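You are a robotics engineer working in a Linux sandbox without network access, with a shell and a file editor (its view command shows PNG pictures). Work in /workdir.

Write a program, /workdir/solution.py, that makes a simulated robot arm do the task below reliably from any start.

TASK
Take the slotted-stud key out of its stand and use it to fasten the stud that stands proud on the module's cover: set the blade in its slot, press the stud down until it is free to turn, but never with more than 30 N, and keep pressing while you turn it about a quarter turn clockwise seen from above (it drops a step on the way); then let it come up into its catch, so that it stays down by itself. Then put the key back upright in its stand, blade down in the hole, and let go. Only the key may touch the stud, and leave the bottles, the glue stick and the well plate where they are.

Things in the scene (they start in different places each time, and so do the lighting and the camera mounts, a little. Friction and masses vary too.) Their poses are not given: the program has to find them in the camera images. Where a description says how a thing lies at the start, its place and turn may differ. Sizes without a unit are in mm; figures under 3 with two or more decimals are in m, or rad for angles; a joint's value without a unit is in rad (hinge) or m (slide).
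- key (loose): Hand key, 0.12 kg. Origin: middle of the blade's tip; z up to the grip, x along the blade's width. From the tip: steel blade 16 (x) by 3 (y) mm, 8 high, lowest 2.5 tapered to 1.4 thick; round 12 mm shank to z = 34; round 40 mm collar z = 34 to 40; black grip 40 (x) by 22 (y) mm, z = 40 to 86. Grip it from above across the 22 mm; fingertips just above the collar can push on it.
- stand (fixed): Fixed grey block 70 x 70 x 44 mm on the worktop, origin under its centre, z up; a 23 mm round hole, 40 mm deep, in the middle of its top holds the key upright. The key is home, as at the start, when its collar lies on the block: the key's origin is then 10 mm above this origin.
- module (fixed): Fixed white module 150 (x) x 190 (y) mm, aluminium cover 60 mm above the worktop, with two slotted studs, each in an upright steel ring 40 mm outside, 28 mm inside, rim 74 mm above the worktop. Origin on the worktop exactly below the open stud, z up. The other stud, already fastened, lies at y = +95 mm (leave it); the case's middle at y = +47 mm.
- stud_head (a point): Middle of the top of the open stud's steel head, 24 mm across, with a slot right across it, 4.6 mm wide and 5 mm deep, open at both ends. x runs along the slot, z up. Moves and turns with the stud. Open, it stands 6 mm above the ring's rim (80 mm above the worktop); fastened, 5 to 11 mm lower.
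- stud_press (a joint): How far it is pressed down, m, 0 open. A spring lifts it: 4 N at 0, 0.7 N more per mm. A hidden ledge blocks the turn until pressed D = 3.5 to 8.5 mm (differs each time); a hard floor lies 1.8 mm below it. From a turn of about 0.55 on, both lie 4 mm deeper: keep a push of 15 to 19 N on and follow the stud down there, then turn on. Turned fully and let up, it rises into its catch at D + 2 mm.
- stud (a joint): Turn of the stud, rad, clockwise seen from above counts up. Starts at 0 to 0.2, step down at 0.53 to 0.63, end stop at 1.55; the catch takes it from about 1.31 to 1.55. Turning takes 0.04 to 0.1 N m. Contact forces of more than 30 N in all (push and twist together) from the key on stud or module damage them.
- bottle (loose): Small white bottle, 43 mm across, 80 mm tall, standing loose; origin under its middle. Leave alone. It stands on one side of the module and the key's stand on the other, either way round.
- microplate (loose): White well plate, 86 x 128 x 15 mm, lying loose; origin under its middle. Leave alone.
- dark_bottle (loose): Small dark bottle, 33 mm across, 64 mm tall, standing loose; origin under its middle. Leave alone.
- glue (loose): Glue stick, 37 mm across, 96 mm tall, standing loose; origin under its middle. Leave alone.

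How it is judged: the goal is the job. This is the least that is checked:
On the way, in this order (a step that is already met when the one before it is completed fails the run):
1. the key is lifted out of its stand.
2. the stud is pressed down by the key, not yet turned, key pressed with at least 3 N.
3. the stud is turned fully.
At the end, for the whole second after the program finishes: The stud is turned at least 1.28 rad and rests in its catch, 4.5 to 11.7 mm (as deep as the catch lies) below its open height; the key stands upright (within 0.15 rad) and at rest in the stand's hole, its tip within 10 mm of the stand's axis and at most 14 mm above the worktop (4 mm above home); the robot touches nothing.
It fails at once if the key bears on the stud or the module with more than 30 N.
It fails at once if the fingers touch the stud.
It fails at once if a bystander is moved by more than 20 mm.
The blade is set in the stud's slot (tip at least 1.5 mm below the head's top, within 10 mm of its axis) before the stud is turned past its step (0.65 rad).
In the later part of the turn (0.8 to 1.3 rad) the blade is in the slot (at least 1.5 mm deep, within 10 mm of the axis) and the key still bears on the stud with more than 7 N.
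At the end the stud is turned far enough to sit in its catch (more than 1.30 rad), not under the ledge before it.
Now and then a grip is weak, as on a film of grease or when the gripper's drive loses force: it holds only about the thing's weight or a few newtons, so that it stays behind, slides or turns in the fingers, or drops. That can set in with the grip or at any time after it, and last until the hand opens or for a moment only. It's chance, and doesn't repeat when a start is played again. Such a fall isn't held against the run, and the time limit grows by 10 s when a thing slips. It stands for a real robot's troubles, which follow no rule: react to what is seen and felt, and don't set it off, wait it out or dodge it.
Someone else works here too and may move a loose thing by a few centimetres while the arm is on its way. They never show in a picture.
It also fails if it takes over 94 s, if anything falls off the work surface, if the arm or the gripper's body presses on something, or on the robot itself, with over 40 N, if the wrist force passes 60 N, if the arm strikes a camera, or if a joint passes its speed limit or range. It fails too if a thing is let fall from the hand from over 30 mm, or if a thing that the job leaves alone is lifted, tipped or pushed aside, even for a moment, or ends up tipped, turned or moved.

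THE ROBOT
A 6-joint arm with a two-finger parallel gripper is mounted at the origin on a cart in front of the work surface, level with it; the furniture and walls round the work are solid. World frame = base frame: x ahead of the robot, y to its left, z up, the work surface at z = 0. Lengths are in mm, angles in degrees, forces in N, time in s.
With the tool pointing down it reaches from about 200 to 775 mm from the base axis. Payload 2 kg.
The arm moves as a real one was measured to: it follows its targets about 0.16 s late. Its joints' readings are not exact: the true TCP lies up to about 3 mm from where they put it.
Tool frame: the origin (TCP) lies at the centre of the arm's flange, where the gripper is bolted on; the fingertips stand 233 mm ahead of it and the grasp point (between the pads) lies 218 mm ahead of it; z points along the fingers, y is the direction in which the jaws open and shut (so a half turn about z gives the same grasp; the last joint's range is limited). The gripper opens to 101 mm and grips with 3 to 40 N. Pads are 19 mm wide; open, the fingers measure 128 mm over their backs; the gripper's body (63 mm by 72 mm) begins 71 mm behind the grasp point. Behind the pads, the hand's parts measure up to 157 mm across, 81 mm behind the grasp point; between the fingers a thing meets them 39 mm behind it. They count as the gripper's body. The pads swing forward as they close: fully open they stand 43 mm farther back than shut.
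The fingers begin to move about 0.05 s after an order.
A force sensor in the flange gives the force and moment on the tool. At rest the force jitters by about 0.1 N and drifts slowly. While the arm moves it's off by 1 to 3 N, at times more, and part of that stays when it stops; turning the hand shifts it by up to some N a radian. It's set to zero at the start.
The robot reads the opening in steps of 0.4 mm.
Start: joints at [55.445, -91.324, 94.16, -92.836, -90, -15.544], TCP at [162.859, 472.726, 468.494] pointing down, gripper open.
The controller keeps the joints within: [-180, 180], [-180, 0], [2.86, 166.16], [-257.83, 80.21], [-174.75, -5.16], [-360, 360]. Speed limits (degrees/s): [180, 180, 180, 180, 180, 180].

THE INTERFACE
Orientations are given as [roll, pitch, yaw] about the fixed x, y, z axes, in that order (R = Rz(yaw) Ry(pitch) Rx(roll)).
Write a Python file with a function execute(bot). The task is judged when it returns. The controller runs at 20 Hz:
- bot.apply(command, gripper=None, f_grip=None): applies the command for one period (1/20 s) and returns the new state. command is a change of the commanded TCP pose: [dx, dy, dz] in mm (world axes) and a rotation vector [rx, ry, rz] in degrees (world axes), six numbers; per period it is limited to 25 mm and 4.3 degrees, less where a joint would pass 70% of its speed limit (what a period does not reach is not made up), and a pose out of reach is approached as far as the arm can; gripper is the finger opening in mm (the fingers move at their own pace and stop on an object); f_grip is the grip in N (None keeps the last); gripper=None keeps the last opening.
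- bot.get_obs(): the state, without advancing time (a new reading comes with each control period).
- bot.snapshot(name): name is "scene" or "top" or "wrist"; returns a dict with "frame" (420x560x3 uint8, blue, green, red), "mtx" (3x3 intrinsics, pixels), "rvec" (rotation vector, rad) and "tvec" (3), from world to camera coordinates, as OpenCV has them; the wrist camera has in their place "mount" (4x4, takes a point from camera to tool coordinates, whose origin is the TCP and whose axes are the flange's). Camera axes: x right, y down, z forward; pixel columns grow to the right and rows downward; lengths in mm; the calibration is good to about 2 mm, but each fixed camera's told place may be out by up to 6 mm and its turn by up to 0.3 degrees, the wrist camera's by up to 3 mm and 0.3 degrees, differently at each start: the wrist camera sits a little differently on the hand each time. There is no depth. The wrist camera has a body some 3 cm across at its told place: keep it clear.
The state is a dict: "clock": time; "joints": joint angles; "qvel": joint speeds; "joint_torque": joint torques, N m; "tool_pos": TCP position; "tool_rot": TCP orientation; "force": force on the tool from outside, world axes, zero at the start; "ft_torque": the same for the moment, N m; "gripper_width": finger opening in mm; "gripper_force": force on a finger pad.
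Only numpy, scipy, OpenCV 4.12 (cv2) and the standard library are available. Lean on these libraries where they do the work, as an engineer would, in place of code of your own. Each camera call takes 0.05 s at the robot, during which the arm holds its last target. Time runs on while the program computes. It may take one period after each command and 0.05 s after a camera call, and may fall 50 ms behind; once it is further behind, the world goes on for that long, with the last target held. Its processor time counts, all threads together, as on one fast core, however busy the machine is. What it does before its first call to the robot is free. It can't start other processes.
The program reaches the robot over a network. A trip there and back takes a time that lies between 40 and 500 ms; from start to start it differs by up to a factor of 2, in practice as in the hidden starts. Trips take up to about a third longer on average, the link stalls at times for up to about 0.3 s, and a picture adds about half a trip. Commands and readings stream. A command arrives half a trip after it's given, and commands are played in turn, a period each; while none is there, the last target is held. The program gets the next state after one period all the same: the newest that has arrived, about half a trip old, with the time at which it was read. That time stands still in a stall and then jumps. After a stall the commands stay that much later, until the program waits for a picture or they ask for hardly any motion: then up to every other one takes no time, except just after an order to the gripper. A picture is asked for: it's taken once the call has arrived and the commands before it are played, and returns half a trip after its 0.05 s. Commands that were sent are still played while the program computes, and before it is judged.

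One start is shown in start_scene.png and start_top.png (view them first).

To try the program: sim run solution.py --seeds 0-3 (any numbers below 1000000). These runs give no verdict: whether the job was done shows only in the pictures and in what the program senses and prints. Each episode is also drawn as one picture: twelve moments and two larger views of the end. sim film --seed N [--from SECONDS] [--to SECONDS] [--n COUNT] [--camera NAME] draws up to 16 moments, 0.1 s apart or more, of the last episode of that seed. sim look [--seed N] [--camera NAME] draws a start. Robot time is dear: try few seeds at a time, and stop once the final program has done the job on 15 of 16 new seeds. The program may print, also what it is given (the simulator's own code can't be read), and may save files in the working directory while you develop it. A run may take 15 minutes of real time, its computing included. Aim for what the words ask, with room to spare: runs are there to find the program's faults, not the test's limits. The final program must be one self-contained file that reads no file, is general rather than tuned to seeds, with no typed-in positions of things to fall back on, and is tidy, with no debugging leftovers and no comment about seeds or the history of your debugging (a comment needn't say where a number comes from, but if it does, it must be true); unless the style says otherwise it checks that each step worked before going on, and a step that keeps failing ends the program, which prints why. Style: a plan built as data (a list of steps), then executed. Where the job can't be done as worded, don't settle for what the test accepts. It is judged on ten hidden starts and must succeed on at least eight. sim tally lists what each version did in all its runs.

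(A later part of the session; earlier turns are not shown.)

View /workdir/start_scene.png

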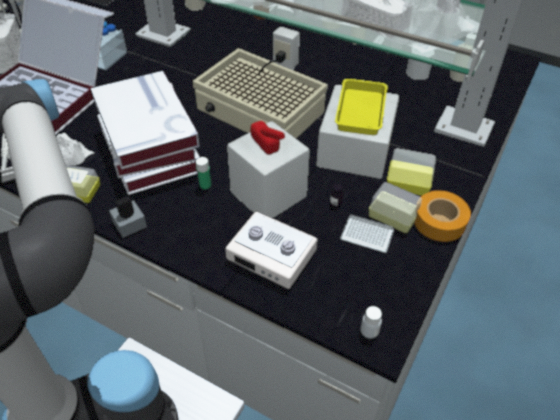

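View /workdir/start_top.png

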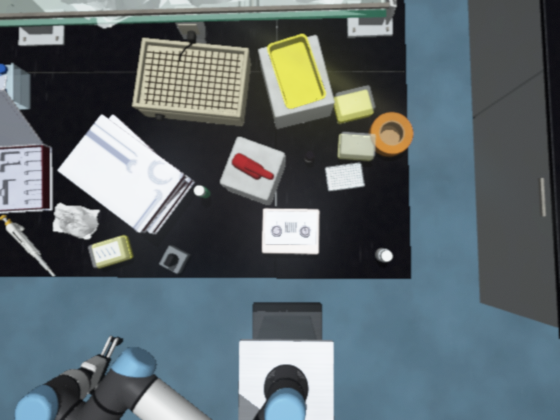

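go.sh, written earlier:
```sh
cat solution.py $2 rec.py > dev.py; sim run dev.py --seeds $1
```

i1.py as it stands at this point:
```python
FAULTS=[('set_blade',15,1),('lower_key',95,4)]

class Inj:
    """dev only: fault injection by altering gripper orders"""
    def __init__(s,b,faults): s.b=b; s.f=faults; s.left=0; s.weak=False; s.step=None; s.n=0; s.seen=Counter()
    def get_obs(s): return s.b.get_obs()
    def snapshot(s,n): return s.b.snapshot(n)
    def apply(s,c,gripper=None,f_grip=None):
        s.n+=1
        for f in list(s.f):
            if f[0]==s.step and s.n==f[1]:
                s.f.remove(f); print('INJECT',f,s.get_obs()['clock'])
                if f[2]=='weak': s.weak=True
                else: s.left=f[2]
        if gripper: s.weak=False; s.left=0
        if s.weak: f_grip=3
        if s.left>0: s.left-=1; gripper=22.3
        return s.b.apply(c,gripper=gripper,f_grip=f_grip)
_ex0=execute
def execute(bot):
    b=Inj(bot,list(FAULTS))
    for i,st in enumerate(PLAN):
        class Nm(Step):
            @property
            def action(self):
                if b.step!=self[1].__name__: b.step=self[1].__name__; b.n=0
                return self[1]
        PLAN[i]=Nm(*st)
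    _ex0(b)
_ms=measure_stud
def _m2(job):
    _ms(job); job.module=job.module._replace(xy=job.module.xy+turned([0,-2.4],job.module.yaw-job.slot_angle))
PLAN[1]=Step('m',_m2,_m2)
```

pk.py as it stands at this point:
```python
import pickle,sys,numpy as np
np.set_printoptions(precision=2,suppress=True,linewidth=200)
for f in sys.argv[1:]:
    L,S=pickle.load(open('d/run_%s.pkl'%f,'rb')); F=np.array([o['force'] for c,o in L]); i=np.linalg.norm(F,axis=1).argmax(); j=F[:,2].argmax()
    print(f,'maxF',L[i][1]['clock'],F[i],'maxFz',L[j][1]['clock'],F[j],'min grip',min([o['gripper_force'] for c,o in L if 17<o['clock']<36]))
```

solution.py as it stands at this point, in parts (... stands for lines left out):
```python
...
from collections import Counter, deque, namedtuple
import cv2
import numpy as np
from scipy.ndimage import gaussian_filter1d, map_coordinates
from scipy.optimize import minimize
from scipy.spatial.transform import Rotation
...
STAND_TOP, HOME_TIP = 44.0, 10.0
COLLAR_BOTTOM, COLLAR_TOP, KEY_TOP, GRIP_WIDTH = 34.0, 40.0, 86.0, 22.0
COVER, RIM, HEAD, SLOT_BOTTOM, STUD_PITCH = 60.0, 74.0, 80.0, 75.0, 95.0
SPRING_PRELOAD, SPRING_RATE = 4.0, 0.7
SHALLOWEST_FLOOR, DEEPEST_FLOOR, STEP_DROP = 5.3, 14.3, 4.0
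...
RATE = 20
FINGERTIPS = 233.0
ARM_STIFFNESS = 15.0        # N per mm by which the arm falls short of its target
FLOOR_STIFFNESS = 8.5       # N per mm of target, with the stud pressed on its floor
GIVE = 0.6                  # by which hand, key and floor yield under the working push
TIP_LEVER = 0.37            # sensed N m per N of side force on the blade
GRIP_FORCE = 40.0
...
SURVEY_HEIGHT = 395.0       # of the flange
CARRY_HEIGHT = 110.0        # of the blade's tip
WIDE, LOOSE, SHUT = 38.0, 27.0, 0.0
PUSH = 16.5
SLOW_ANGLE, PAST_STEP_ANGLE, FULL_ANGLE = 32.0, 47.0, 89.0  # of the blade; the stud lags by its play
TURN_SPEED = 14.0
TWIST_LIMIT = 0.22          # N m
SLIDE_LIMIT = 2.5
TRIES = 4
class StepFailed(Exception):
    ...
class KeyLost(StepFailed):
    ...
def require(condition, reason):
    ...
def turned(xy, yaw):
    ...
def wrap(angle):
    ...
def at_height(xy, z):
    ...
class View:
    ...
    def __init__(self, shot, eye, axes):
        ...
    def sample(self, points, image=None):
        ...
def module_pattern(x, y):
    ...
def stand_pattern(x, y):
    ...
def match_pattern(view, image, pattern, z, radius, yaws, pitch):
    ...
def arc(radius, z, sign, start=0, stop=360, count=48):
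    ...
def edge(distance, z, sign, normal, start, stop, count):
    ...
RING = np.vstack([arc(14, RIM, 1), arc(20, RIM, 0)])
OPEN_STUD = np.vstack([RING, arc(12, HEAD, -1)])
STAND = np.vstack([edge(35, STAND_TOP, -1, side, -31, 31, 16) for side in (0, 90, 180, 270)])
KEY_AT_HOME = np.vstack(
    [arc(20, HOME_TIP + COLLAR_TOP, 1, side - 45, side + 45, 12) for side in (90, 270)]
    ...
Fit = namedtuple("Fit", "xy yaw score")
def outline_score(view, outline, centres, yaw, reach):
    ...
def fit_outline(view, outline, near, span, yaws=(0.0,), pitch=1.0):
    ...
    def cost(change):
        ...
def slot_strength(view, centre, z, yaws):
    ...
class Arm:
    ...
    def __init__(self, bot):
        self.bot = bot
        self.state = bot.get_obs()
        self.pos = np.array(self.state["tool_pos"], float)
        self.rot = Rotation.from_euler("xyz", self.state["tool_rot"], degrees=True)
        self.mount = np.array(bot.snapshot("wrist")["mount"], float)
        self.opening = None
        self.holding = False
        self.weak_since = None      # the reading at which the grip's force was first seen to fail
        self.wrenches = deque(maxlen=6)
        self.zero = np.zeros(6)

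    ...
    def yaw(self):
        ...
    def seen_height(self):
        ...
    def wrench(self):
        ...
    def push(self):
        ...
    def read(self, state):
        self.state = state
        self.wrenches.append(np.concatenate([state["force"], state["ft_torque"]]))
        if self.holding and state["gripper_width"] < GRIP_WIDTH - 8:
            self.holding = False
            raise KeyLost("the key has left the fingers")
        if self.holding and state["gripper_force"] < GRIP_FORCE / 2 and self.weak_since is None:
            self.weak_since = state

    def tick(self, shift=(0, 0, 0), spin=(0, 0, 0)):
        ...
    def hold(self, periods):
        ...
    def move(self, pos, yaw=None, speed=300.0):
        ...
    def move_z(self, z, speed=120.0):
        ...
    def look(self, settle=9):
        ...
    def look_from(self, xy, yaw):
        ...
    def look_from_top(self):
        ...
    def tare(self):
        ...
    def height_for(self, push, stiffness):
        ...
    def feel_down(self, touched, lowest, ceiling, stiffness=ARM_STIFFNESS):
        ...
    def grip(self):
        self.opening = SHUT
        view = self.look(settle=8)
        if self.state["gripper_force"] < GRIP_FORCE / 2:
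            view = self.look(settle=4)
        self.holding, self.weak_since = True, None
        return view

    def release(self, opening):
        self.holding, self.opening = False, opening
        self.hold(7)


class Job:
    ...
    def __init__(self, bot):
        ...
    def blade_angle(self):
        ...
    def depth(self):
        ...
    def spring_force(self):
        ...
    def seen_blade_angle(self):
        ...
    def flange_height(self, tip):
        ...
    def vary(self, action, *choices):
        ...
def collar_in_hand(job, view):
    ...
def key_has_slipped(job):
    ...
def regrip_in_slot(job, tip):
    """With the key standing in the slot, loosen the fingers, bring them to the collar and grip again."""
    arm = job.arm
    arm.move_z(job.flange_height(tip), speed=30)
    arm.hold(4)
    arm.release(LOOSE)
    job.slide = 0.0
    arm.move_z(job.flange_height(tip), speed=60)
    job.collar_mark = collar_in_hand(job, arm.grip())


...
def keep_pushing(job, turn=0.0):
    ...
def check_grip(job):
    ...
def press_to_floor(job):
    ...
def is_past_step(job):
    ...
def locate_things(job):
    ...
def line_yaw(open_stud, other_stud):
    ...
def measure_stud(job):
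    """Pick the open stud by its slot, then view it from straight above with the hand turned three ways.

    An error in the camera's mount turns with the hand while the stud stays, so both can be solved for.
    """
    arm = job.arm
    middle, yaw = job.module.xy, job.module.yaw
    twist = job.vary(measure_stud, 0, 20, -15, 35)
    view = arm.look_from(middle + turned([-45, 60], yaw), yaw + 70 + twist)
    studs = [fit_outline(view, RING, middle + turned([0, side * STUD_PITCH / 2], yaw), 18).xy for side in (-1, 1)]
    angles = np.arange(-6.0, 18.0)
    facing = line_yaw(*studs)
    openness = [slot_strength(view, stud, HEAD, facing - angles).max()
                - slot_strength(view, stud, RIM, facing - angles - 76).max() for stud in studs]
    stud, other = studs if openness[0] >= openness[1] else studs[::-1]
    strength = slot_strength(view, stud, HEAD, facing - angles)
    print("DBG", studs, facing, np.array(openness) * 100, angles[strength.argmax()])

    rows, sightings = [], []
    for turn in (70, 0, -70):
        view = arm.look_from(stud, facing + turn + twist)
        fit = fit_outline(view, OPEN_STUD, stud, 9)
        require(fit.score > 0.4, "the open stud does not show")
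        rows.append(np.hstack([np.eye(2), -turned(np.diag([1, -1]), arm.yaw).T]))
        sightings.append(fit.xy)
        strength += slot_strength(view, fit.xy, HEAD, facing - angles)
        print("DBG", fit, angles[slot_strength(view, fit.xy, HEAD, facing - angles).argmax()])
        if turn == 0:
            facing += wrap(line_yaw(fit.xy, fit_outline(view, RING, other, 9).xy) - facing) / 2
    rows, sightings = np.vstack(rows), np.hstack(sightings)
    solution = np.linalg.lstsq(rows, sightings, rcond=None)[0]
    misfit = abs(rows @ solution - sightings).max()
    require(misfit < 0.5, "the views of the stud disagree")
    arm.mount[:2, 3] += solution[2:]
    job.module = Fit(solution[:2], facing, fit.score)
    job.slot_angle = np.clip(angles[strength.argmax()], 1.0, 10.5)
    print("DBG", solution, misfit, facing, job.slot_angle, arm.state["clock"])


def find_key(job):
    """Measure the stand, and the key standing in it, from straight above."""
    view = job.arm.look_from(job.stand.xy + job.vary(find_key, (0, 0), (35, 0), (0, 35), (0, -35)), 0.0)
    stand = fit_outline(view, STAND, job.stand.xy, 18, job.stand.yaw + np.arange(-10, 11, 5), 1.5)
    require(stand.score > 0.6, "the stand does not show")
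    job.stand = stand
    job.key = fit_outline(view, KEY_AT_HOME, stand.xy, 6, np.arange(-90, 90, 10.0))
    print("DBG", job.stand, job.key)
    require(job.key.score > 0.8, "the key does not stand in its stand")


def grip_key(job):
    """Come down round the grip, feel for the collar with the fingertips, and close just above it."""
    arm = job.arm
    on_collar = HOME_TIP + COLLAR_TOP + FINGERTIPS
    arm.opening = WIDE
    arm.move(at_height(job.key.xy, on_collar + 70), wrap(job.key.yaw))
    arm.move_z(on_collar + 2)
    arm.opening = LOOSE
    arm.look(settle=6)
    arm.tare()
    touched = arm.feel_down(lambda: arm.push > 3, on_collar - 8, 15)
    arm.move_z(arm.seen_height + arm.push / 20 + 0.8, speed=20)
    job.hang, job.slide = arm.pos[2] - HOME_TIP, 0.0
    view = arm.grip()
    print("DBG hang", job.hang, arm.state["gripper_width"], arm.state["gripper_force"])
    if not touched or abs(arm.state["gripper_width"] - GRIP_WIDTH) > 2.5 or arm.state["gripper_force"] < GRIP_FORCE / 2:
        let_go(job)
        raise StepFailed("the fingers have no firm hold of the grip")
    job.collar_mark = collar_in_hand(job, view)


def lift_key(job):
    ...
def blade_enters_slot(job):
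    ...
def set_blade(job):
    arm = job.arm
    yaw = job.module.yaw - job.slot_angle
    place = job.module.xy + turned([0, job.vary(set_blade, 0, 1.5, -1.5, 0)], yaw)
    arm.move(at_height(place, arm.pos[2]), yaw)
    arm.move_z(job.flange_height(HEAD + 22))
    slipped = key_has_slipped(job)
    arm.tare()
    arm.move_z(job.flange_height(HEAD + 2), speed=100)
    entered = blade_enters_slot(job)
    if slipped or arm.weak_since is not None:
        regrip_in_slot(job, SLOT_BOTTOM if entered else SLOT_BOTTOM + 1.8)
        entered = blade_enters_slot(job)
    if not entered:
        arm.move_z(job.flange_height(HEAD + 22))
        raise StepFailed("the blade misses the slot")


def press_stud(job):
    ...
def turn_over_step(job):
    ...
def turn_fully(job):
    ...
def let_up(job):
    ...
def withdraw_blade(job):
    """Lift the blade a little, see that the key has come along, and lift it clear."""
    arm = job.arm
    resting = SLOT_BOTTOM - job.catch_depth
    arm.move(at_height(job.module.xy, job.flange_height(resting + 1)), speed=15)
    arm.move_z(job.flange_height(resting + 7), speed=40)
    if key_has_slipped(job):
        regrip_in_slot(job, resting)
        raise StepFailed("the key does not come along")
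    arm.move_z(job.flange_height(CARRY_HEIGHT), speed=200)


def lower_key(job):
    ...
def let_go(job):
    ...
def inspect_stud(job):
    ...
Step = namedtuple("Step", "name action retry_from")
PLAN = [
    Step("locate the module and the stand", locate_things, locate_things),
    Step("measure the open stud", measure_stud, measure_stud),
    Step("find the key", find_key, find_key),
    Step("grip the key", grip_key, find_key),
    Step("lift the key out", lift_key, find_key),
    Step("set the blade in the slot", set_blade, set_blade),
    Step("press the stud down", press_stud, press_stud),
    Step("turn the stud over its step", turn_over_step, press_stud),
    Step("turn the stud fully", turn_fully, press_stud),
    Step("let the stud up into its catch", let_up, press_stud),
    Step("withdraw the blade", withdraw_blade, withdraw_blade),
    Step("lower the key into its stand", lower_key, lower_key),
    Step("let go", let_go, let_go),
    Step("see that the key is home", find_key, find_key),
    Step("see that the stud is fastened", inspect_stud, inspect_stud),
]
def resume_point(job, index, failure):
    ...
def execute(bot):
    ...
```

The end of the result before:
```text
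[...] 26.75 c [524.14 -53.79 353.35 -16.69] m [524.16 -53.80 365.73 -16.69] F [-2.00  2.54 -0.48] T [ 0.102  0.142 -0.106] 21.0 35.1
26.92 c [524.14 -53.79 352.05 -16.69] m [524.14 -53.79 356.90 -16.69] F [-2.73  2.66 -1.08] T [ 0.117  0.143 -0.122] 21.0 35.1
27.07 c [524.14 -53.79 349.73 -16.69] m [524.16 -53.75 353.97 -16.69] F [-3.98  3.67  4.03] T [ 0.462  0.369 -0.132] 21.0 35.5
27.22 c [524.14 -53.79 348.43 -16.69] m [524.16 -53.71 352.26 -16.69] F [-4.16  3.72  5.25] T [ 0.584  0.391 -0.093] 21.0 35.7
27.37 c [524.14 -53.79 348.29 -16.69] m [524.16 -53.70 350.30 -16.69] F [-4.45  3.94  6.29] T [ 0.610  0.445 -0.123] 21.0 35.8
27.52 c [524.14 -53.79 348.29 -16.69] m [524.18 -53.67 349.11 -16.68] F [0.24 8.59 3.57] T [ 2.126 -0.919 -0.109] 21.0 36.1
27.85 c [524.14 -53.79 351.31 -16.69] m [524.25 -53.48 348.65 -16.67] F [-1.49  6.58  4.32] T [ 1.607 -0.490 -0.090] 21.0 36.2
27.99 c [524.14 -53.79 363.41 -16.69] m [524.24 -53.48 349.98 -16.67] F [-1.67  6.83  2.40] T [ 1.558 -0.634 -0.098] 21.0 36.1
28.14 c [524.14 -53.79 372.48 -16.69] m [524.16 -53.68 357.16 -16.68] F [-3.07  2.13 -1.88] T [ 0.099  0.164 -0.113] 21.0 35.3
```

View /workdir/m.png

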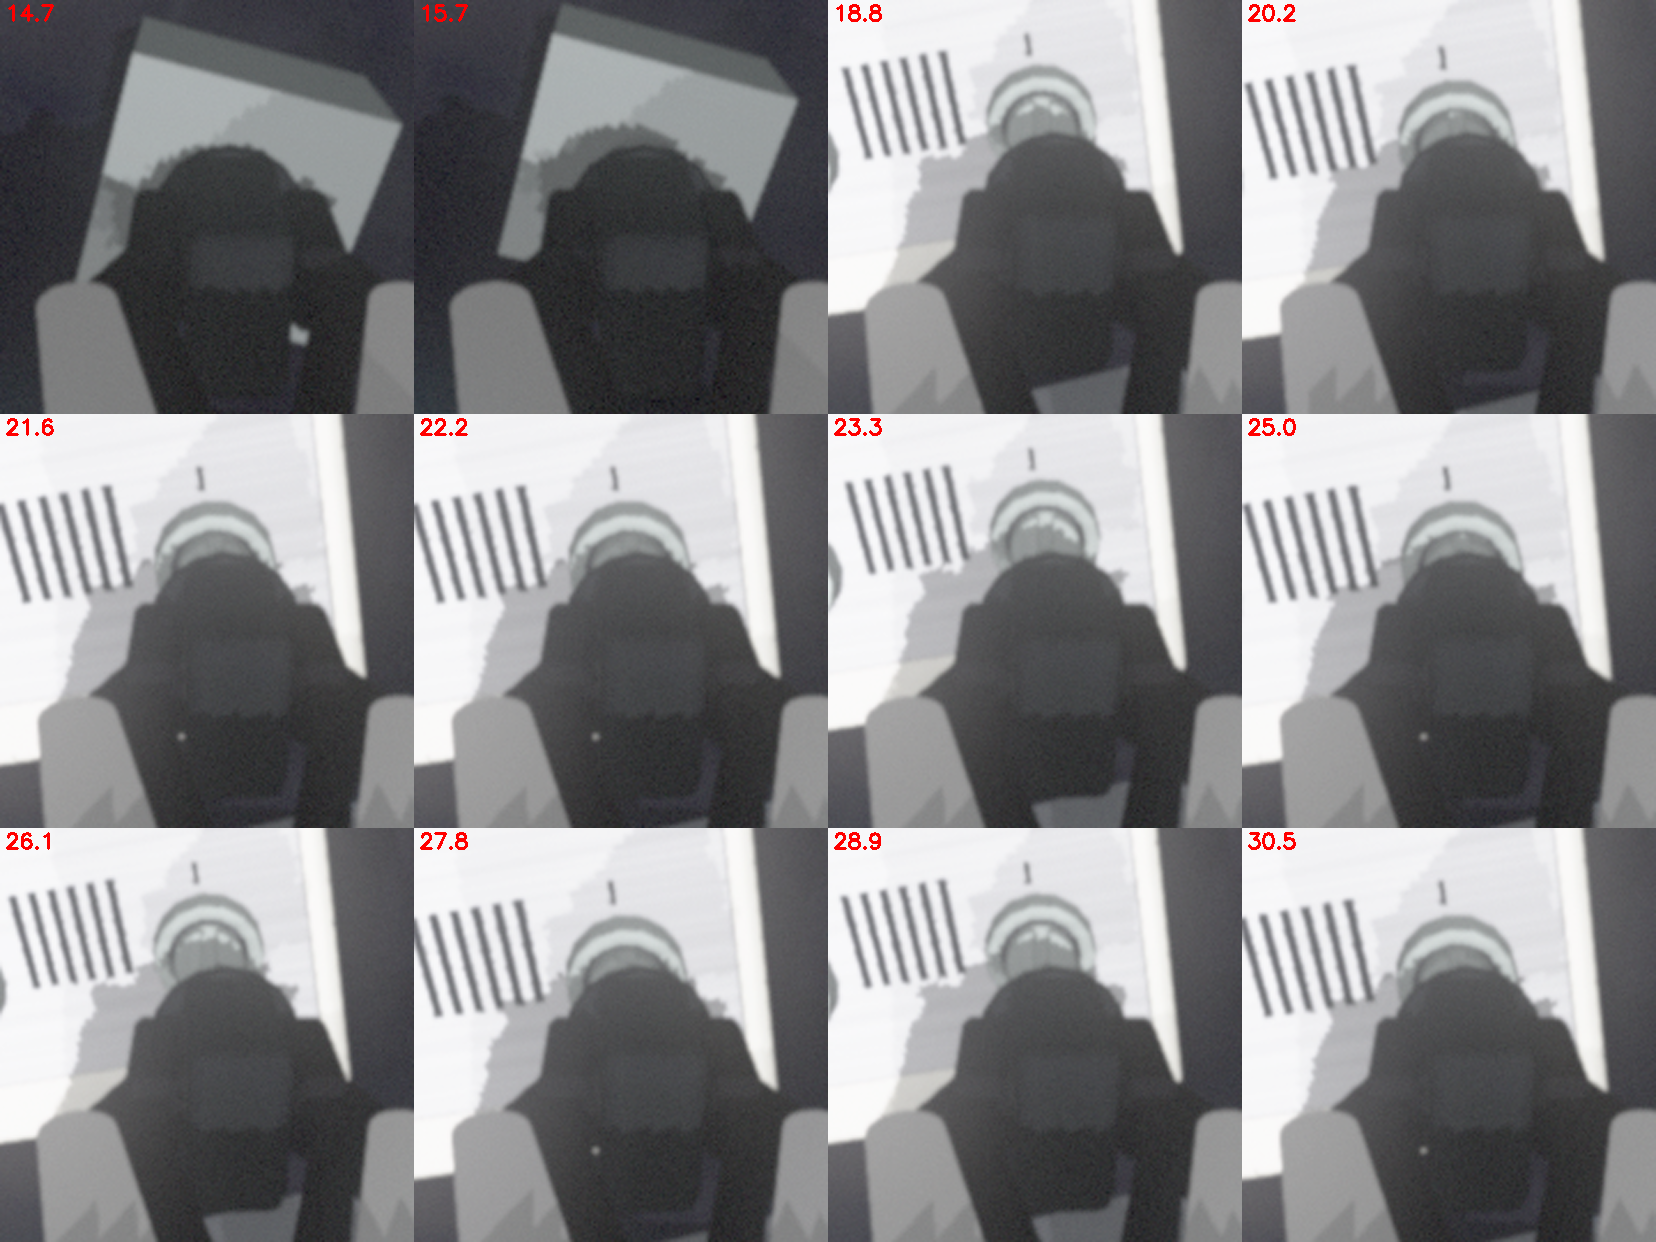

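```bash
cd /workdir; python3 - <<'E'
s=open('solution.py').read()
def R(a,b):
    global s
    assert s.count(a)==1,a
    s=s.replace(a,b)
R("""        self.opening = SHUT
        view""","""        \"\"\"Close the fingers once the arm, which lags them, has arrived; return a picture of the result.\"\"\"
        self.hold(7)
        self.opening = SHUT
        view""")
R("""        self.holding, self.opening = False, opening
        self.hold(7)""","""        self.holding = False
        self.hold(6)
        self.opening = opening
        self.hold(6)""")
R("    arm.hold(4)\n","")
R("    arm.move_z(on_collar + 2)\n    arm.opening = LOOSE\n    arm.look(settle=6)","    arm.move_z(on_collar + 2)\n    arm.opening = LOOSE\n    arm.look(settle=7)")
open('solution.py','w').write(s)
E
sed -i "s/('lower_key',95,4)/('lower_key',95,5)/" i1.py; sh go.sh 16 i1.py | tail -n +9
```

```text
    DBG [525.26 -50.05   2.13   0.63] 0.08287300426718502 -6.684892053564369 10.0 8.2667
    DBG Fit(xy=array([513.21, 349.8 ]), yaw=12.061445436739639, score=2.185351846253293) Fit(xy=array([512.94, 349.9 ]), yaw=27.41434968196014, score=1.7533281199877424)
    DBG hang 271.47598625684896 21.375 35.42287766933441
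    DBG collar 14.9833 [-1.19 -1.39] 2.26691717099124
    DBG collar 16.1333 [-1.04 -1.66] 1.8307221711568207
    INJECT ('set_blade', 15, 1) 17.5833
    DBG collar 19.2917 [ 2.13 -0.76] 1.9821024663399516
    weak grip: the key has slid 8.9 mm, finger force 36 N
    DBG set [-0.66 -0.27  6.    0.07  0.35  0.02] 20.7
    DBG collar 22.5083 [-0.77 -0.65] 1.8470534389358468
    DBG set [ 0.02  1.59  2.82  0.73 -0.13  0.03] 23.0
    DBG floor 4.691981741188556 [-2.84  2.74 16.91  1.2   1.16  0.04] 1.045873896815067 24.5917
    DBG drop 35.67985414386484 37.73432911075177 26.9583
    DBG floor 8.596997717198576 16.06850943400532 28.3583
    DBG catch [1.52 5.85 7.43 1.33 0.24 0.09] 7.515342219856848 33.725
    DBG collar 35.0417 [-0.81 -0.84] 1.7152668490980278
    DBG collar 38.2917 [-0.91 -0.63] 1.8089473138492416
    INJECT ('lower_key', 95, 5) 40.2417
    DBG home [-7.26 -3.51 19.11 -1.03  2.45 -0.02] 16.57426181370238 40.7833
    DBG Fit(xy=array([513.2 , 349.12]), yaw=12.130014337648161, score=2.1830696599077344) Fit(xy=array([512.97, 349.66]), yaw=27.26068784147846, score=1.7252526631052265)
    the stud rests 4.3 mm down, turned 1.40 rad
    done: the stud is fastened and the key is home
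    d/run_88915875.pkl
seed 16 drawn, picture: /workdir/pics/film_17_16.png
1 run
```

```bash
cd /workdir; python3 - <<'E'
s=open('solution.py').read()
def R(a,b):
    global s
    assert s.count(a)==1,a
    s=s.replace(a,b)
R("    arm.move_z(job.flange_height(tip), speed=30)\n","")
R("regrip_in_slot(job, SLOT_BOTTOM if entered else SLOT_BOTTOM + 1.8)","regrip_in_slot(job, SLOT_BOTTOM)")
R("        regrip_in_slot(job, resting)","        arm.move_z(job.flange_height(resting), speed=30)\n        regrip_in_slot(job, resting)")
open('dbg_solution.py','w').write(s)
s=''.join(l for l in s.splitlines(True) if 'DBG' not in l)
R("1.0, 10.5)\n","1.0, 10.5)\n    print(f\"open stud at {solution[0]:.1f}, {solution[1]:.1f}; the views agree within {misfit:.2f} mm\")\n")
R("""    require(job.key.score > 0.8, "the key does not stand in its stand")
""","""    require(job.key.score > 0.8, "the key does not stand in its stand")
    print(f"the key stands {np.linalg.norm(job.key.xy - stand.xy):.1f} mm from the stand's axis")
""")
open('solution.py','w').write(s)
E
sed -n '1,50p;170,700p' solution.py
```

```text
"""Fasten the module's open stud with the slotted key, then put the key back in its stand.

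The top camera finds the module and the stand roughly, the wrist camera measures them, and the
force sensor guides everything done in contact. The job is the list PLAN at the end of the file.
Units are mm, degrees, N and s. A stud or blade "angle" counts clockwise from the module's x axis.
"""
from collections import Counter, deque, namedtuple

import cv2
import numpy as np
from scipy.ndimage import gaussian_filter1d, map_coordinates
from scipy.optimize import minimize
from scipy.spatial.transform import Rotation

# The things.
STAND_TOP, HOME_TIP = 44.0, 10.0
COLLAR_BOTTOM, COLLAR_TOP, KEY_TOP, GRIP_WIDTH = 34.0, 40.0, 86.0, 22.0
COVER, RIM, HEAD, SLOT_BOTTOM, STUD_PITCH = 60.0, 74.0, 80.0, 75.0, 95.0
SPRING_PRELOAD, SPRING_RATE = 4.0, 0.7
SHALLOWEST_FLOOR, DEEPEST_FLOOR, STEP_DROP = 5.3, 14.3, 4.0

# The robot.
RATE = 20
FINGERTIPS = 233.0
ARM_STIFFNESS = 15.0        # N per mm by which the arm falls short of its target
FLOOR_STIFFNESS = 8.5       # N per mm of target, with the stud pressed on its floor
GIVE = 0.6                  # by which hand, key and floor yield under the working push
TIP_LEVER = 0.37            # sensed N m per N of side force on the blade
GRIP_FORCE = 40.0

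# The job.
SURVEY_HEIGHT = 395.0       # of the flange
CARRY_HEIGHT = 110.0        # of the blade's tip
WIDE, LOOSE, SHUT = 38.0, 27.0, 0.0
PUSH = 16.5
SLOW_ANGLE, PAST_STEP_ANGLE, FULL_ANGLE = 32.0, 47.0, 89.0  # of the blade; the stud lags by its play
TURN_SPEED = 14.0
TWIST_LIMIT = 0.22          # N m
SLIDE_LIMIT = 2.5
TRIES = 4


class StepFailed(Exception):
    """A step's check did not pass."""


class KeyLost(StepFailed):
    """The key is no longer in the hand."""


    # Leaving out the strongest quarter keeps a blot of shadow from passing for a line.
    strength = np.sort(valley, axis=1)[:, :14].mean(axis=1).max(axis=1)
    return gaussian_filter1d(strength, 1.5)


# ---------------------------------------------------------------- robot

class Arm:
    """The commanded pose and the latest readings, with moves built on them."""

    def __init__(self, bot):
        self.bot = bot
        self.state = bot.get_obs()
        self.pos = np.array(self.state["tool_pos"], float)
        self.rot = Rotation.from_euler("xyz", self.state["tool_rot"], degrees=True)
        self.mount = np.array(bot.snapshot("wrist")["mount"], float)
        self.opening = None
        self.holding = False
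        self.weak_since = None      # the reading at which the grip's force was first seen to fail
        self.wrenches = deque(maxlen=6)
        self.zero = np.zeros(6)

    @property
    def yaw(self):
        return self.rot.as_euler("xyz", degrees=True)[2]

    @property
    def seen_height(self):
        return self.state["tool_pos"][2]

    @property
    def wrench(self):
        """Force and moment since the last tare, lightly smoothed."""
        return np.mean(list(self.wrenches)[-2:], axis=0) - self.zero

    @property
    def push(self):
        return self.wrench[2]

    def read(self, state):
        self.state = state
        self.wrenches.append(np.concatenate([state["force"], state["ft_torque"]]))
        if self.holding and state["gripper_width"] < GRIP_WIDTH - 8:
            self.holding = False
            raise KeyLost("the key has left the fingers")
        if self.holding and state["gripper_force"] < GRIP_FORCE / 2 and self.weak_since is None:
            self.weak_since = state

    def tick(self, shift=(0, 0, 0), spin=(0, 0, 0)):
        self.pos = self.pos + shift
        self.rot = Rotation.from_rotvec(spin, degrees=True) * self.rot
        self.read(self.bot.apply([*shift, *spin], gripper=self.opening, f_grip=GRIP_FORCE))

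    def hold(self, periods):
        for _ in range(periods):
            self.tick()

    def move(self, pos, yaw=None, speed=300.0):
        """Move in a straight line, easing in and out; `yaw` sets the hand pointing down."""
        rot = self.rot if yaw is None else Rotation.from_euler("xyz", [180, 0, yaw], degrees=True)
        shift, spin = pos - self.pos, (rot * self.rot.inv()).as_rotvec(degrees=True)
        periods = int(RATE * max(np.linalg.norm(shift) / speed, np.linalg.norm(spin) / 80)) + 1
        shares = np.convolve(np.ones(periods), np.ones(min(periods, 7)))
        for share in shares / shares.sum():
            self.tick(shift * share, spin * share)

    def move_z(self, z, speed=120.0):
        self.move(at_height(self.pos[:2], z), speed=speed)

    def look(self, settle=9):
        """Come to rest and take a wrist picture. Readings are up to date when it returns."""
        self.hold(settle)
        shot = self.bot.snapshot("wrist")
        self.wrenches.clear()
        self.read(self.bot.get_obs())
        tool = Rotation.from_euler("xyz", self.state["tool_rot"], degrees=True).as_matrix()
        return View(shot, self.state["tool_pos"] + tool @ self.mount[:3, 3], tool @ self.mount[:3, :3])

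    def look_from(self, xy, yaw):
        """Take a picture with the camera straight above `xy`."""
        self.move(at_height(xy - turned(self.mount[:2, 3] * [1, -1], yaw), SURVEY_HEIGHT), yaw)
        return self.look()

    def look_from_top(self):
        shot = self.bot.snapshot("top")
        axes = cv2.Rodrigues(np.asarray(shot["rvec"], float))[0].T
        return View(shot, -axes @ np.ravel(shot["tvec"]), axes)

    def tare(self):
        self.hold(3)
        self.zero = np.mean(self.wrenches, axis=0)

    def height_for(self, push, stiffness):
        """The target height at which a contact this stiff, met here and now, would give this push."""
        return self.seen_height - self.push / ARM_STIFFNESS - (push - self.push) / stiffness

    def feel_down(self, touched, lowest, ceiling, stiffness=ARM_STIFFNESS):
        """Go down until `touched()`, and say if that came about above `lowest`.

        The target never leads the last reading by more than would give the force `ceiling`,
        so the force stays bounded however late the readings are.
        """
        for _ in range(10 * RATE):
            if touched():
                return True
            if self.seen_height < lowest:
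                break
            self.tick((0, 0, np.clip(self.height_for(ceiling, stiffness) - self.pos[2], -0.5, 0)))
        return False

    def grip(self):
        """Close the fingers once the arm, which lags them, has arrived; return a picture of the result."""
        self.hold(7)
        self.opening = SHUT
        view = self.look(settle=8)
        if self.state["gripper_force"] < GRIP_FORCE / 2:
            view = self.look(settle=4)
        self.holding, self.weak_since = True, None
        return view

    def release(self, opening):
        self.holding = False
        self.hold(6)
        self.opening = opening
        self.hold(6)


class Job:
    """What the steps have found out so far."""

    def __init__(self, bot):
        self.arm = Arm(bot)
        self.failures = Counter()
        self.module = self.stand = self.key = None  # Fits; the module's is centred on the open stud
        self.slot_angle = None
        self.hang = None            # flange height less tip height, with the key well seated
        self.collar_mark = None     # where the collar then shows, in the hand's frame
        self.slide = 0.0            # how far the key hangs lower than that
        self.first_floor = None     # depth of the stud on its floor before the step
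        self.catch_depth = None     # depth at which it rests, once it is fastened

    @property
    def blade_angle(self):
        return self.module.yaw - self.arm.yaw

    @property
    def depth(self):
        """How far the stud is pressed down, while the blade bears on the bottom of the slot."""
        return self.flange_height(SLOT_BOTTOM) - self.arm.seen_height

    @property
    def spring_force(self):
        return SPRING_PRELOAD + SPRING_RATE * self.depth

    @property
    def seen_blade_angle(self):
        return self.module.yaw - self.arm.state["tool_rot"][2]

    def flange_height(self, tip):
        return tip + self.hang + self.slide

    def vary(self, action, *choices):
        """A different choice each time the step has failed."""
        return choices[self.failures[action] % len(choices)]


# ---------------------------------------------------------------- the key in the hand

def collar_in_hand(job, view):
    """Where the edge of the collar that faces the camera shows, in the hand's frame."""
    arm = job.arm
    rim = arc(20, arm.seen_height - job.hang + COLLAR_BOTTOM, 1, -50, 50, 24)
    axis = np.asarray(arm.state["tool_pos"][:2])
    fit = fit_outline(view, rim, axis + turned([4, 0], arm.yaw), 10, [arm.yaw])
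    if fit.score < 0.8:
        arm.holding = False
        raise KeyLost("the key's collar does not show in the hand")
    return turned(fit.xy - axis, -arm.yaw)


def key_has_slipped(job):
    """Look at the key in the hand, note how far it has slid, and say if it needs a new grip."""
    arm = job.arm
    shift = (collar_in_hand(job, arm.look()) - job.collar_mark)[0]
    # The camera sees the collar at a slant, so a collar that hangs lower shows nearer to it.
    aside = arm.mount[0, 3] - 20 - job.collar_mark[0]
    below = job.hang - COLLAR_BOTTOM - arm.mount[2, 3]
    job.slide = max(below * shift / (aside - shift), 0.0)
    slipped = job.slide > SLIDE_LIMIT or arm.weak_since is not None
    if slipped:
        print(f"weak grip: the key has slid {job.slide:.1f} mm, finger force {arm.state['gripper_force']:.0f} N")
    return slipped


def regrip_in_slot(job, tip):
    """With the key standing in the slot, loosen the fingers, bring them to the collar and grip again."""
    arm = job.arm
    arm.release(LOOSE)
    job.slide = 0.0
    arm.move_z(job.flange_height(tip), speed=60)
    job.collar_mark = collar_in_hand(job, arm.grip())


# ---------------------------------------------------------------- pressing and turning

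def keep_pushing(job, turn=0.0):
    """One period of turning clockwise, while holding the push and yielding to side forces."""
    arm = job.arm
    check_grip(job)
    _, _, push, roll, pitch, twist = arm.wrench
    if turn and abs(twist) > TWIST_LIMIT:
        arm.move(arm.pos, arm.state["tool_rot"][2] + 3)
        arm.look()
        raise StepFailed("the stud jams")
    sideways = np.clip(0.004 * np.array([-pitch, roll]) / TIP_LEVER, -0.03, 0.03)
    if np.linalg.norm(arm.pos[:2] + sideways - job.module.xy) > 3:
        sideways = np.zeros(2)
    arm.tick((*sideways, np.clip(0.007 * (push - PUSH), -0.025, 0.1)), (0, 0, -turn))


def check_grip(job):
    """If the fingers' force has failed, turn back to where it did, ease off and grip again."""
    arm = job.arm
    if arm.weak_since is not None:
        tip = SLOT_BOTTOM - job.depth + 1.5
        arm.move(at_height(arm.pos[:2], job.flange_height(tip)), arm.weak_since["tool_rot"][2], speed=10)
        regrip_in_slot(job, tip)
        raise StepFailed("the grip went weak")


def press_to_floor(job):
    """Press until the force rises above the spring's, then settle at the working push."""
    arm = job.arm
    lowest = job.flange_height(SLOT_BOTTOM - DEEPEST_FLOOR - 3)
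    found = arm.feel_down(lambda: arm.push > min(job.spring_force + 3.5, PUSH) or arm.weak_since is not None,
                          lowest, 19.5, FLOOR_STIFFNESS)
    check_grip(job)
    require(found, "the stud meets no floor")
    arm.move_z(arm.height_for(PUSH, FLOOR_STIFFNESS), speed=10)
    arm.hold(8)
    for _ in range(4 * RATE):
        if abs(arm.push - PUSH) < 1.4:
            return
        keep_pushing(job)
    raise StepFailed("the push does not settle")


def is_past_step(job):
    return job.depth > job.first_floor + STEP_DROP - 1.5 and job.blade_angle > SLOW_ANGLE


# ---------------------------------------------------------------- steps

def locate_things(job):
    view = job.arm.look_from_top()
    whiteness = view.frame.min(axis=2).astype(np.float32)
    job.module = Fit(*match_pattern(view, whiteness, module_pattern, COVER, 115, np.arange(-90, 90, 5.0), 4.0))
    job.stand = Fit(*match_pattern(view, np.sqrt(whiteness), stand_pattern, STAND_TOP, 48, np.arange(-45, 45, 10.0), 3.0))
    require(job.module.score > 0.72, "the module does not show in the top picture")
    require(job.stand.score > 0.62, "the stand does not show in the top picture")


def line_yaw(open_stud, other_stud):
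    """The module's yaw, from the places of its studs."""
    dx, dy = other_stud - open_stud
    require(abs(np.hypot(dx, dy) - STUD_PITCH) < 5, "the two studs do not show at their distance")
    return np.degrees(np.arctan2(-dx, dy))


def measure_stud(job):
    """Pick the open stud by its slot, then view it from straight above with the hand turned three ways.

    An error in the camera's mount turns with the hand while the stud stays, so both can be solved for.
    """
    arm = job.arm
    middle, yaw = job.module.xy, job.module.yaw
    twist = job.vary(measure_stud, 0, 20, -15, 35)
    view = arm.look_from(middle + turned([-45, 60], yaw), yaw + 70 + twist)
    studs = [fit_outline(view, RING, middle + turned([0, side * STUD_PITCH / 2], yaw), 18).xy for side in (-1, 1)]
    angles = np.arange(-6.0, 18.0)
    facing = line_yaw(*studs)
    openness = [slot_strength(view, stud, HEAD, facing - angles).max()
                - slot_strength(view, stud, RIM, facing - angles - 76).max() for stud in studs]
    stud, other = studs if openness[0] >= openness[1] else studs[::-1]
    strength = slot_strength(view, stud, HEAD, facing - angles)

    rows, sightings = [], []
    for turn in (70, 0, -70):
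        view = arm.look_from(stud, facing + turn + twist)
        fit = fit_outline(view, OPEN_STUD, stud, 9)
        require(fit.score > 0.4, "the open stud does not show")
        rows.append(np.hstack([np.eye(2), -turned(np.diag([1, -1]), arm.yaw).T]))
        sightings.append(fit.xy)
        strength += slot_strength(view, fit.xy, HEAD, facing - angles)
        if turn == 0:
            facing += wrap(line_yaw(fit.xy, fit_outline(view, RING, other, 9).xy) - facing) / 2
    rows, sightings = np.vstack(rows), np.hstack(sightings)
    solution = np.linalg.lstsq(rows, sightings, rcond=None)[0]
    misfit = abs(rows @ solution - sightings).max()
    require(misfit < 0.5, "the views of the stud disagree")
    arm.mount[:2, 3] += solution[2:]
    job.module = Fit(solution[:2], facing, fit.score)
    job.slot_angle = np.clip(angles[strength.argmax()], 1.0, 10.5)
    print(f"open stud at {solution[0]:.1f}, {solution[1]:.1f}; the views agree within {misfit:.2f} mm")


def find_key(job):
    """Measure the stand, and the key standing in it, from straight above."""
    view = job.arm.look_from(job.stand.xy + job.vary(find_key, (0, 0), (35, 0), (0, 35), (0, -35)), 0.0)
    stand = fit_outline(view, STAND, job.stand.xy, 18, job.stand.yaw + np.arange(-10, 11, 5), 1.5)
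    require(stand.score > 0.6, "the stand does not show")
    job.stand = stand
    job.key = fit_outline(view, KEY_AT_HOME, stand.xy, 6, np.arange(-90, 90, 10.0))
    require(job.key.score > 0.8, "the key does not stand in its stand")
    print(f"the key stands {np.linalg.norm(job.key.xy - stand.xy):.1f} mm from the stand's axis")


def grip_key(job):
    """Come down round the grip, feel for the collar with the fingertips, and close just above it."""
    arm = job.arm
    on_collar = HOME_TIP + COLLAR_TOP + FINGERTIPS
    arm.opening = WIDE
    arm.move(at_height(job.key.xy, on_collar + 70), wrap(job.key.yaw))
    arm.move_z(on_collar + 2)
    arm.opening = LOOSE
    arm.look(settle=7)
    arm.tare()
    touched = arm.feel_down(lambda: arm.push > 3, on_collar - 8, 15)
    arm.move_z(arm.seen_height + arm.push / 20 + 0.8, speed=20)
    job.hang, job.slide = arm.pos[2] - HOME_TIP, 0.0
    view = arm.grip()
    if not touched or abs(arm.state["gripper_width"] - GRIP_WIDTH) > 2.5 or arm.state["gripper_force"] < GRIP_FORCE / 2:
        let_go(job)
        raise StepFailed("the fingers have no firm hold of the grip")
    job.collar_mark = collar_in_hand(job, view)


def lift_key(job):
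    """Raise the key within its hole, see that it has come along, and lift it clear."""
    arm = job.arm
    arm.move_z(job.flange_height(HOME_TIP + 20))
    if key_has_slipped(job):
        arm.move_z(job.flange_height(HOME_TIP + 1))
        let_go(job)
        raise StepFailed("the key does not come along")
    arm.move_z(job.flange_height(CARRY_HEIGHT), speed=200)


def blade_enters_slot(job):
    """Lower the blade most of the way into the slot. On the head it would already meet the spring."""
    job.arm.move_z(job.flange_height(SLOT_BOTTOM + 1.8), speed=20)
    job.arm.look(settle=6)
    return job.arm.push < 3.2


def set_blade(job):
    arm = job.arm
    yaw = job.module.yaw - job.slot_angle
    place = job.module.xy + turned([0, job.vary(set_blade, 0, 1.5, -1.5, 0)], yaw)
    arm.move(at_height(place, arm.pos[2]), yaw)
    arm.move_z(job.flange_height(HEAD + 22))
    slipped = key_has_slipped(job)
    arm.tare()
    arm.move_z(job.flange_height(HEAD + 2), speed=100)
    entered = blade_enters_slot(job)
    if slipped or arm.weak_since is not None:
        regrip_in_slot(job, SLOT_BOTTOM)
        entered = blade_enters_slot(job)
    if not entered:
        arm.move_z(job.flange_height(HEAD + 22))
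        raise StepFailed("the blade misses the slot")


def press_stud(job):
    if job.first_floor is None:
        job.arm.move_z(job.flange_height(SLOT_BOTTOM - SHALLOWEST_FLOOR + 1), speed=15)
    press_to_floor(job)
    if job.first_floor is None:
        job.first_floor = job.depth


def turn_over_step(job):
    """Turn until the floor falls away, slowly where that can happen, and follow the stud down."""
    while not is_past_step(job):
        while job.arm.push > 0.4 * PUSH + 0.6 * job.spring_force:
            require(job.seen_blade_angle < PAST_STEP_ANGLE, "the stud does not drop at its step")
            allowed = max(SLOW_ANGLE, job.seen_blade_angle + 2.5) - job.blade_angle
            keep_pushing(job, np.clip(allowed, 0, TURN_SPEED / RATE))
        press_to_floor(job)


def turn_fully(job):
    """Turn to the middle of the catch, short of the end stop."""
    goal = FULL_ANGLE + job.vary(let_up, 0, 3, 5, 5)
    for _ in range(10 * RATE):
        if job.seen_blade_angle > goal - 0.5:
            break
        keep_pushing(job, np.clip(goal - job.blade_angle, 0, TURN_SPEED / RATE))
    require(job.seen_blade_angle > goal - 0.5, "the hand does not complete the turn")
    require(job.arm.push > job.spring_force - 2, "the key no longer bears on the stud")


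def let_up(job):
    """Under the ledge the stud can follow the key up by 1.8 mm only, into its catch by 3.8 mm."""
    arm = job.arm
    floor = job.depth - GIVE
    arm.move(at_height((arm.pos[:2] + job.module.xy) / 2, job.flange_height(SLOT_BOTTOM - floor + 2.6)), speed=8)
    arm.look(settle=7)
    check_grip(job)
    require(arm.push > 3, "the stud does not rise into its catch")
    job.catch_depth = floor - 3.8


def withdraw_blade(job):
    """Lift the blade a little, see that the key has come along, and lift it clear."""
    arm = job.arm
    resting = SLOT_BOTTOM - job.catch_depth
    arm.move(at_height(job.module.xy, job.flange_height(resting + 1)), speed=15)
    arm.move_z(job.flange_height(resting + 7), speed=40)
    if key_has_slipped(job):
        arm.move_z(job.flange_height(resting), speed=30)
        regrip_in_slot(job, resting)
        raise StepFailed("the key does not come along")
    arm.move_z(job.flange_height(CARRY_HEIGHT), speed=200)


def lower_key(job):
    """Bring the key over the stand and lower it until its collar lies on the block."""
    arm = job.arm
    yaw = wrap(job.key.yaw)
    arm.move(at_height(job.stand.xy + turned([job.vary(lower_key, 0, 5, -5, 0), 0], yaw), arm.pos[2]), yaw)
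    arm.move_z(job.flange_height(STAND_TOP + 25), speed=200)
    key_has_slipped(job)
    arm.tare()
    arm.move_z(job.flange_height(STAND_TOP + 2))
    if arm.feel_down(lambda: arm.push > 5, job.flange_height(STAND_TOP - 2), 25):
        arm.move_z(job.flange_height(STAND_TOP + 25))
        raise StepFailed("the blade misses the stand's hole")
    arm.move_z(job.flange_height(HOME_TIP + 3 + job.slide / 5), speed=80)
    arm.feel_down(lambda: arm.push > 3, job.flange_height(HOME_TIP - 1.5), 12)


def let_go(job):
    job.arm.release(WIDE)
    job.arm.move_z(SURVEY_HEIGHT, speed=200)


def inspect_stud(job):
    """See that the slot has been left lying the fastened way."""
    module = job.module
    view = job.arm.look_from(module.xy + turned([45, 0], module.yaw), module.yaw + job.vary(inspect_stud, 50, -50, 0))
    ring = fit_outline(view, RING, module.xy, 6)
    angles = np.arange(-10.0, 110.0)
    angle = np.radians(angles[slot_strength(view, ring.xy, HEAD - job.catch_depth, module.yaw - angles).argmax()])
    require(1.3 < angle < 1.56, f"the slot seems to lie at {angle:.2f} rad")
    print(f"the stud rests {job.catch_depth:.1f} mm down, turned {angle:.2f} rad")


# ---------------------------------------------------------------- plan

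Step = namedtuple("Step", "name action retry_from")

PLAN = [
    Step("locate the module and the stand", locate_things, locate_things),
    Step("measure the open stud", measure_stud, measure_stud),
    Step("find the key", find_key, find_key),
    Step("grip the key", grip_key, find_key),
    Step("lift the key out", lift_key, find_key),
    Step("set the blade in the slot", set_blade, set_blade),
    Step("press the stud down", press_stud, press_stud),
    Step("turn the stud over its step", turn_over_step, press_stud),
    Step("turn the stud fully", turn_fully, press_stud),
    Step("let the stud up into its catch", let_up, press_stud),
    Step("withdraw the blade", withdraw_blade, withdraw_blade),
    Step("lower the key into its stand", lower_key, lower_key),
    Step("let go", let_go, let_go),
    Step("see that the key is home", find_key, find_key),
    Step("see that the stud is fastened", inspect_stud, inspect_stud),
]


def resume_point(job, index, failure):
    """The index of the step to go on from after the one at `index` has failed."""
    if isinstance(failure, KeyLost):
        # It may have slid back into its stand: look there, before or after the work on the stud.
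        looks = [i for i, step in enumerate(PLAN) if step.action is find_key]
        return looks[0] if job.catch_depth is None else looks[-1]
    return max(i for i, step in enumerate(PLAN[:index + 1]) if step.action is PLAN[index].retry_from)


def execute(bot):
    job = Job(bot)
    index = 0
    while index < len(PLAN):
        step = PLAN[index]
        try:
            step.action(job)
            index += 1
        except StepFailed as failure:
            print(f"{job.arm.state['clock']:.1f} s, trying to {step.name}: {failure}")
            job.failures[step.action] += 1
            if job.failures[step.action] >= TRIES:
                print(f"giving up: could not {step.name}")
                return
            if isinstance(failure, KeyLost):
                let_go(job)
            index = resume_point(job, index, failure)
    print("done: the stud is fastened and the key is home")
```

```bash
cd /workdir; python3 - <<'E'
s=open('solution.py').read()
def R(a,b):
    global s
    assert s.count(a)==1,a
    s=s.replace(a,b)
R('''    if fit.score < 0.8:
        arm.holding = False
        raise KeyLost("the key's collar does not show in the hand")
''','''    if fit.score < 0.8:
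        print("the collar does not show clearly; going by the fingers' readings alone")
        return job.collar_mark
''')
R("self.collar_mark = None     # where the collar then shows, in the hand's frame","self.collar_mark = np.zeros(2)  # where the collar then shows, in the hand's frame")
R("WIDE, LOOSE, SHUT = 38.0,","OPEN, WIDE, LOOSE, SHUT = 100.0, 38.0,")
R('''above `xy`."""
''','''above `xy`, the empty fingers drawn back."""
        self.opening = OPEN
''')
R('''        periods = int(RATE * max(np.linalg.norm(shift) / speed, np.linalg.norm(spin) / 80)) + 1
''','''        # The last joint also has to undo the base's swing, and must stay below the controller's cap.
        swing = np.degrees(np.arctan2(pos[1], pos[0]) - np.arctan2(self.pos[1], self.pos[0]))
        duration = max(np.linalg.norm(shift) / speed, abs(spin[2]) / 80, abs(spin[2] - swing) / 95)
        periods = int(RATE * duration) + 1
''')
R('''        arm.look()
        raise StepFailed("the stud jams")''','''        arm.look()
        arm.zero[5] += arm.wrench[5]    # the blade is now within its play: what is left is the sensor's drift
        raise StepFailed("the stud jams")''')
R('''    while not is_past_step(job):
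        while''','''    for _ in range(6):
        if is_past_step(job):
            return
        while''')
R('''        press_to_floor(job)


def turn_fully''','''        press_to_floor(job)
    require(is_past_step(job), "the push keeps falling off short of the step")


def turn_fully''')
R('''    job.stand = Fit(*match_pattern(view, np.sqrt(whiteness), stand_pattern, STAND_TOP, 48, np.arange(-45, 45, 10.0), 3.0))''','''    greyness = np.sqrt(whiteness)
    job.stand = Fit(*match_pattern(view, greyness, stand_pattern, STAND_TOP, 48, np.arange(-45, 45, 10.0), 3.0))''')
R('''    if not touched or abs(arm.state["gripper_width"] - GRIP_WIDTH) > 2.5 or arm.state["gripper_force"] < GRIP_FORCE / 2:
''','''    firm = abs(arm.state["gripper_width"] - GRIP_WIDTH) < 2.5 and arm.state["gripper_force"] > GRIP_FORCE / 2
    if not (touched and firm):
''')
R('''def set_blade(job):
''','''def set_blade(job):
    """Carry the key over the stud and lower the blade into the slot, gripping anew there if it has slipped."""
''')
R('''def press_stud(job):
''','''def press_stud(job):
    """Go quickly through the travel that every stud has, then feel for the floor."""
''')
open('solution.py','w').write(s)
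import pickle,numpy as np
for f in '16d5f4bc 0e2e83b9 fa508b6b ecac0433 18f2ac48 e2699932 1d9881c7 06bef1b6 dc830cbb'.split():
    L,S=pickle.load(open('d/run_%s.pkl'%f,'rb'))
    t=np.array([o['clock'] for c,o in L]); W=np.array([np.r_[o['force'],o['ft_torque']] for c,o in L]); z=np.array([o['tool_pos'][2] for c,o in L]); y=np.array([o['tool_rot'][2] for c,o in L])
    i0=np.where((t>18)&(z<349)&(z>347))[0][0]; W=W-W[i0-10:i0].mean(0)
    m=(t>t[i0])&(t<35)&(z<345)&(abs(np.gradient(y))>.3)
    print(f,'twist',np.percentile(W[m,5],[0,50,100]).round(3),'push',np.percentile(W[m,2],[2,50,100]).round(1),'net',np.linalg.norm(W[(t>t[i0])&(t<35),:3],axis=1).max().round(1))
E
sim run solution.py --seeds 100-103
```

```text
16d5f4bc twist [-0.054  0.013  0.08 ] push [12.4 16.  17.7] net 20.5
0e2e83b9 twist [0.02  0.043 0.078] push [14.  16.4 17.6] net 20.4
fa508b6b twist [-0.07  -0.004  0.09 ] push [ 9.  15.4 16.9] net 18.8
ecac0433 twist [0.002 0.055 0.107] push [ 8.5 15.7 17.9] net 19.1
18f2ac48 twist [-0.02   0.017  0.072] push [11.4 16.2 17.2] net 18.5
e2699932 twist [0.015 0.063 0.103] push [13.6 15.4 16.7] net 18.9
1d9881c7 twist [0.    0.055 0.1  ] push [12.  15.6 16.8] net 17.8
06bef1b6 twist [0.01  0.034 0.078] push [11.1 15.7 16.9] net 20.1
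dc830cbb twist [-0.071 -0.019  0.062] push [13.5 15.4 17.1] net 19.5
seed 100: ran (45.76 s)
  peaks (forces smoothed over 0.04 s; joint_speed as a share of its limit): {'wrist_N': 19.36, 'joint_speed': 0.52}
  printed:
    open stud at 429.6, -82.9; the views agree within 0.11 mm
    the key stands 0.4 mm from the stand's axis
    the key stands 0.2 mm from the stand's axis
    the stud rests 7.4 mm down, turned 1.41 rad
    done: the stud is fastened and the key is home
seed 101: ran (47.77 s)
  peaks (forces smoothed over 0.04 s; joint_speed as a share of its limit): {'wrist_N': 16.15, 'joint_speed': 0.52}
  printed:
    open stud at 563.0, -56.4; the views agree within 0.13 mm
    the key stands 0.1 mm from the stand's axis
    30.6 s, trying to turn the stud fully: the stud jams
    the key stands 0.2 mm from the stand's axis
    the stud rests 6.5 mm down, turned 1.43 rad
    done: the stud is fastened and the key is home
seed 102: ran (46.99 s, 0.23 s of it while the program computed)
  peaks (forces smoothed over 0.04 s; joint_speed as a share of its limit): {'wrist_N': 18.22, 'joint_speed': 0.52}
  printed:
    open stud at 468.5, -21.1; the views agree within 0.10 mm
    the key stands 2.3 mm from the stand's axis
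    the key stands 0.3 mm from the stand's axis
    the stud rests 6.6 mm down, turned 1.40 rad
    done: the stud is fastened and the key is home
seed 103: ran (45.98 s, 0.05 s of it while the program computed)
  peaks (forces smoothed over 0.04 s; joint_speed as a share of its limit): {'wrist_N': 18.34, 'joint_speed': 0.51}
  printed:
    open stud at 485.0, 46.7; the views agree within 0.09 mm
    the key stands 0.2 mm from the stand's axis
    the key stands 0.3 mm from the stand's axis
    the stud rests 9.5 mm down, turned 1.41 rad
    done: the stud is fastened and the key is home
seed 100 drawn, picture: /workdir/pics/film_21_100.png
seed 101 drawn, picture: /workdir/pics/film_21_101.png
seed 102 drawn, picture: /workdir/pics/film_21_102.png
seed 103 drawn, picture: /workdir/pics/film_21_103.png
4 run
```

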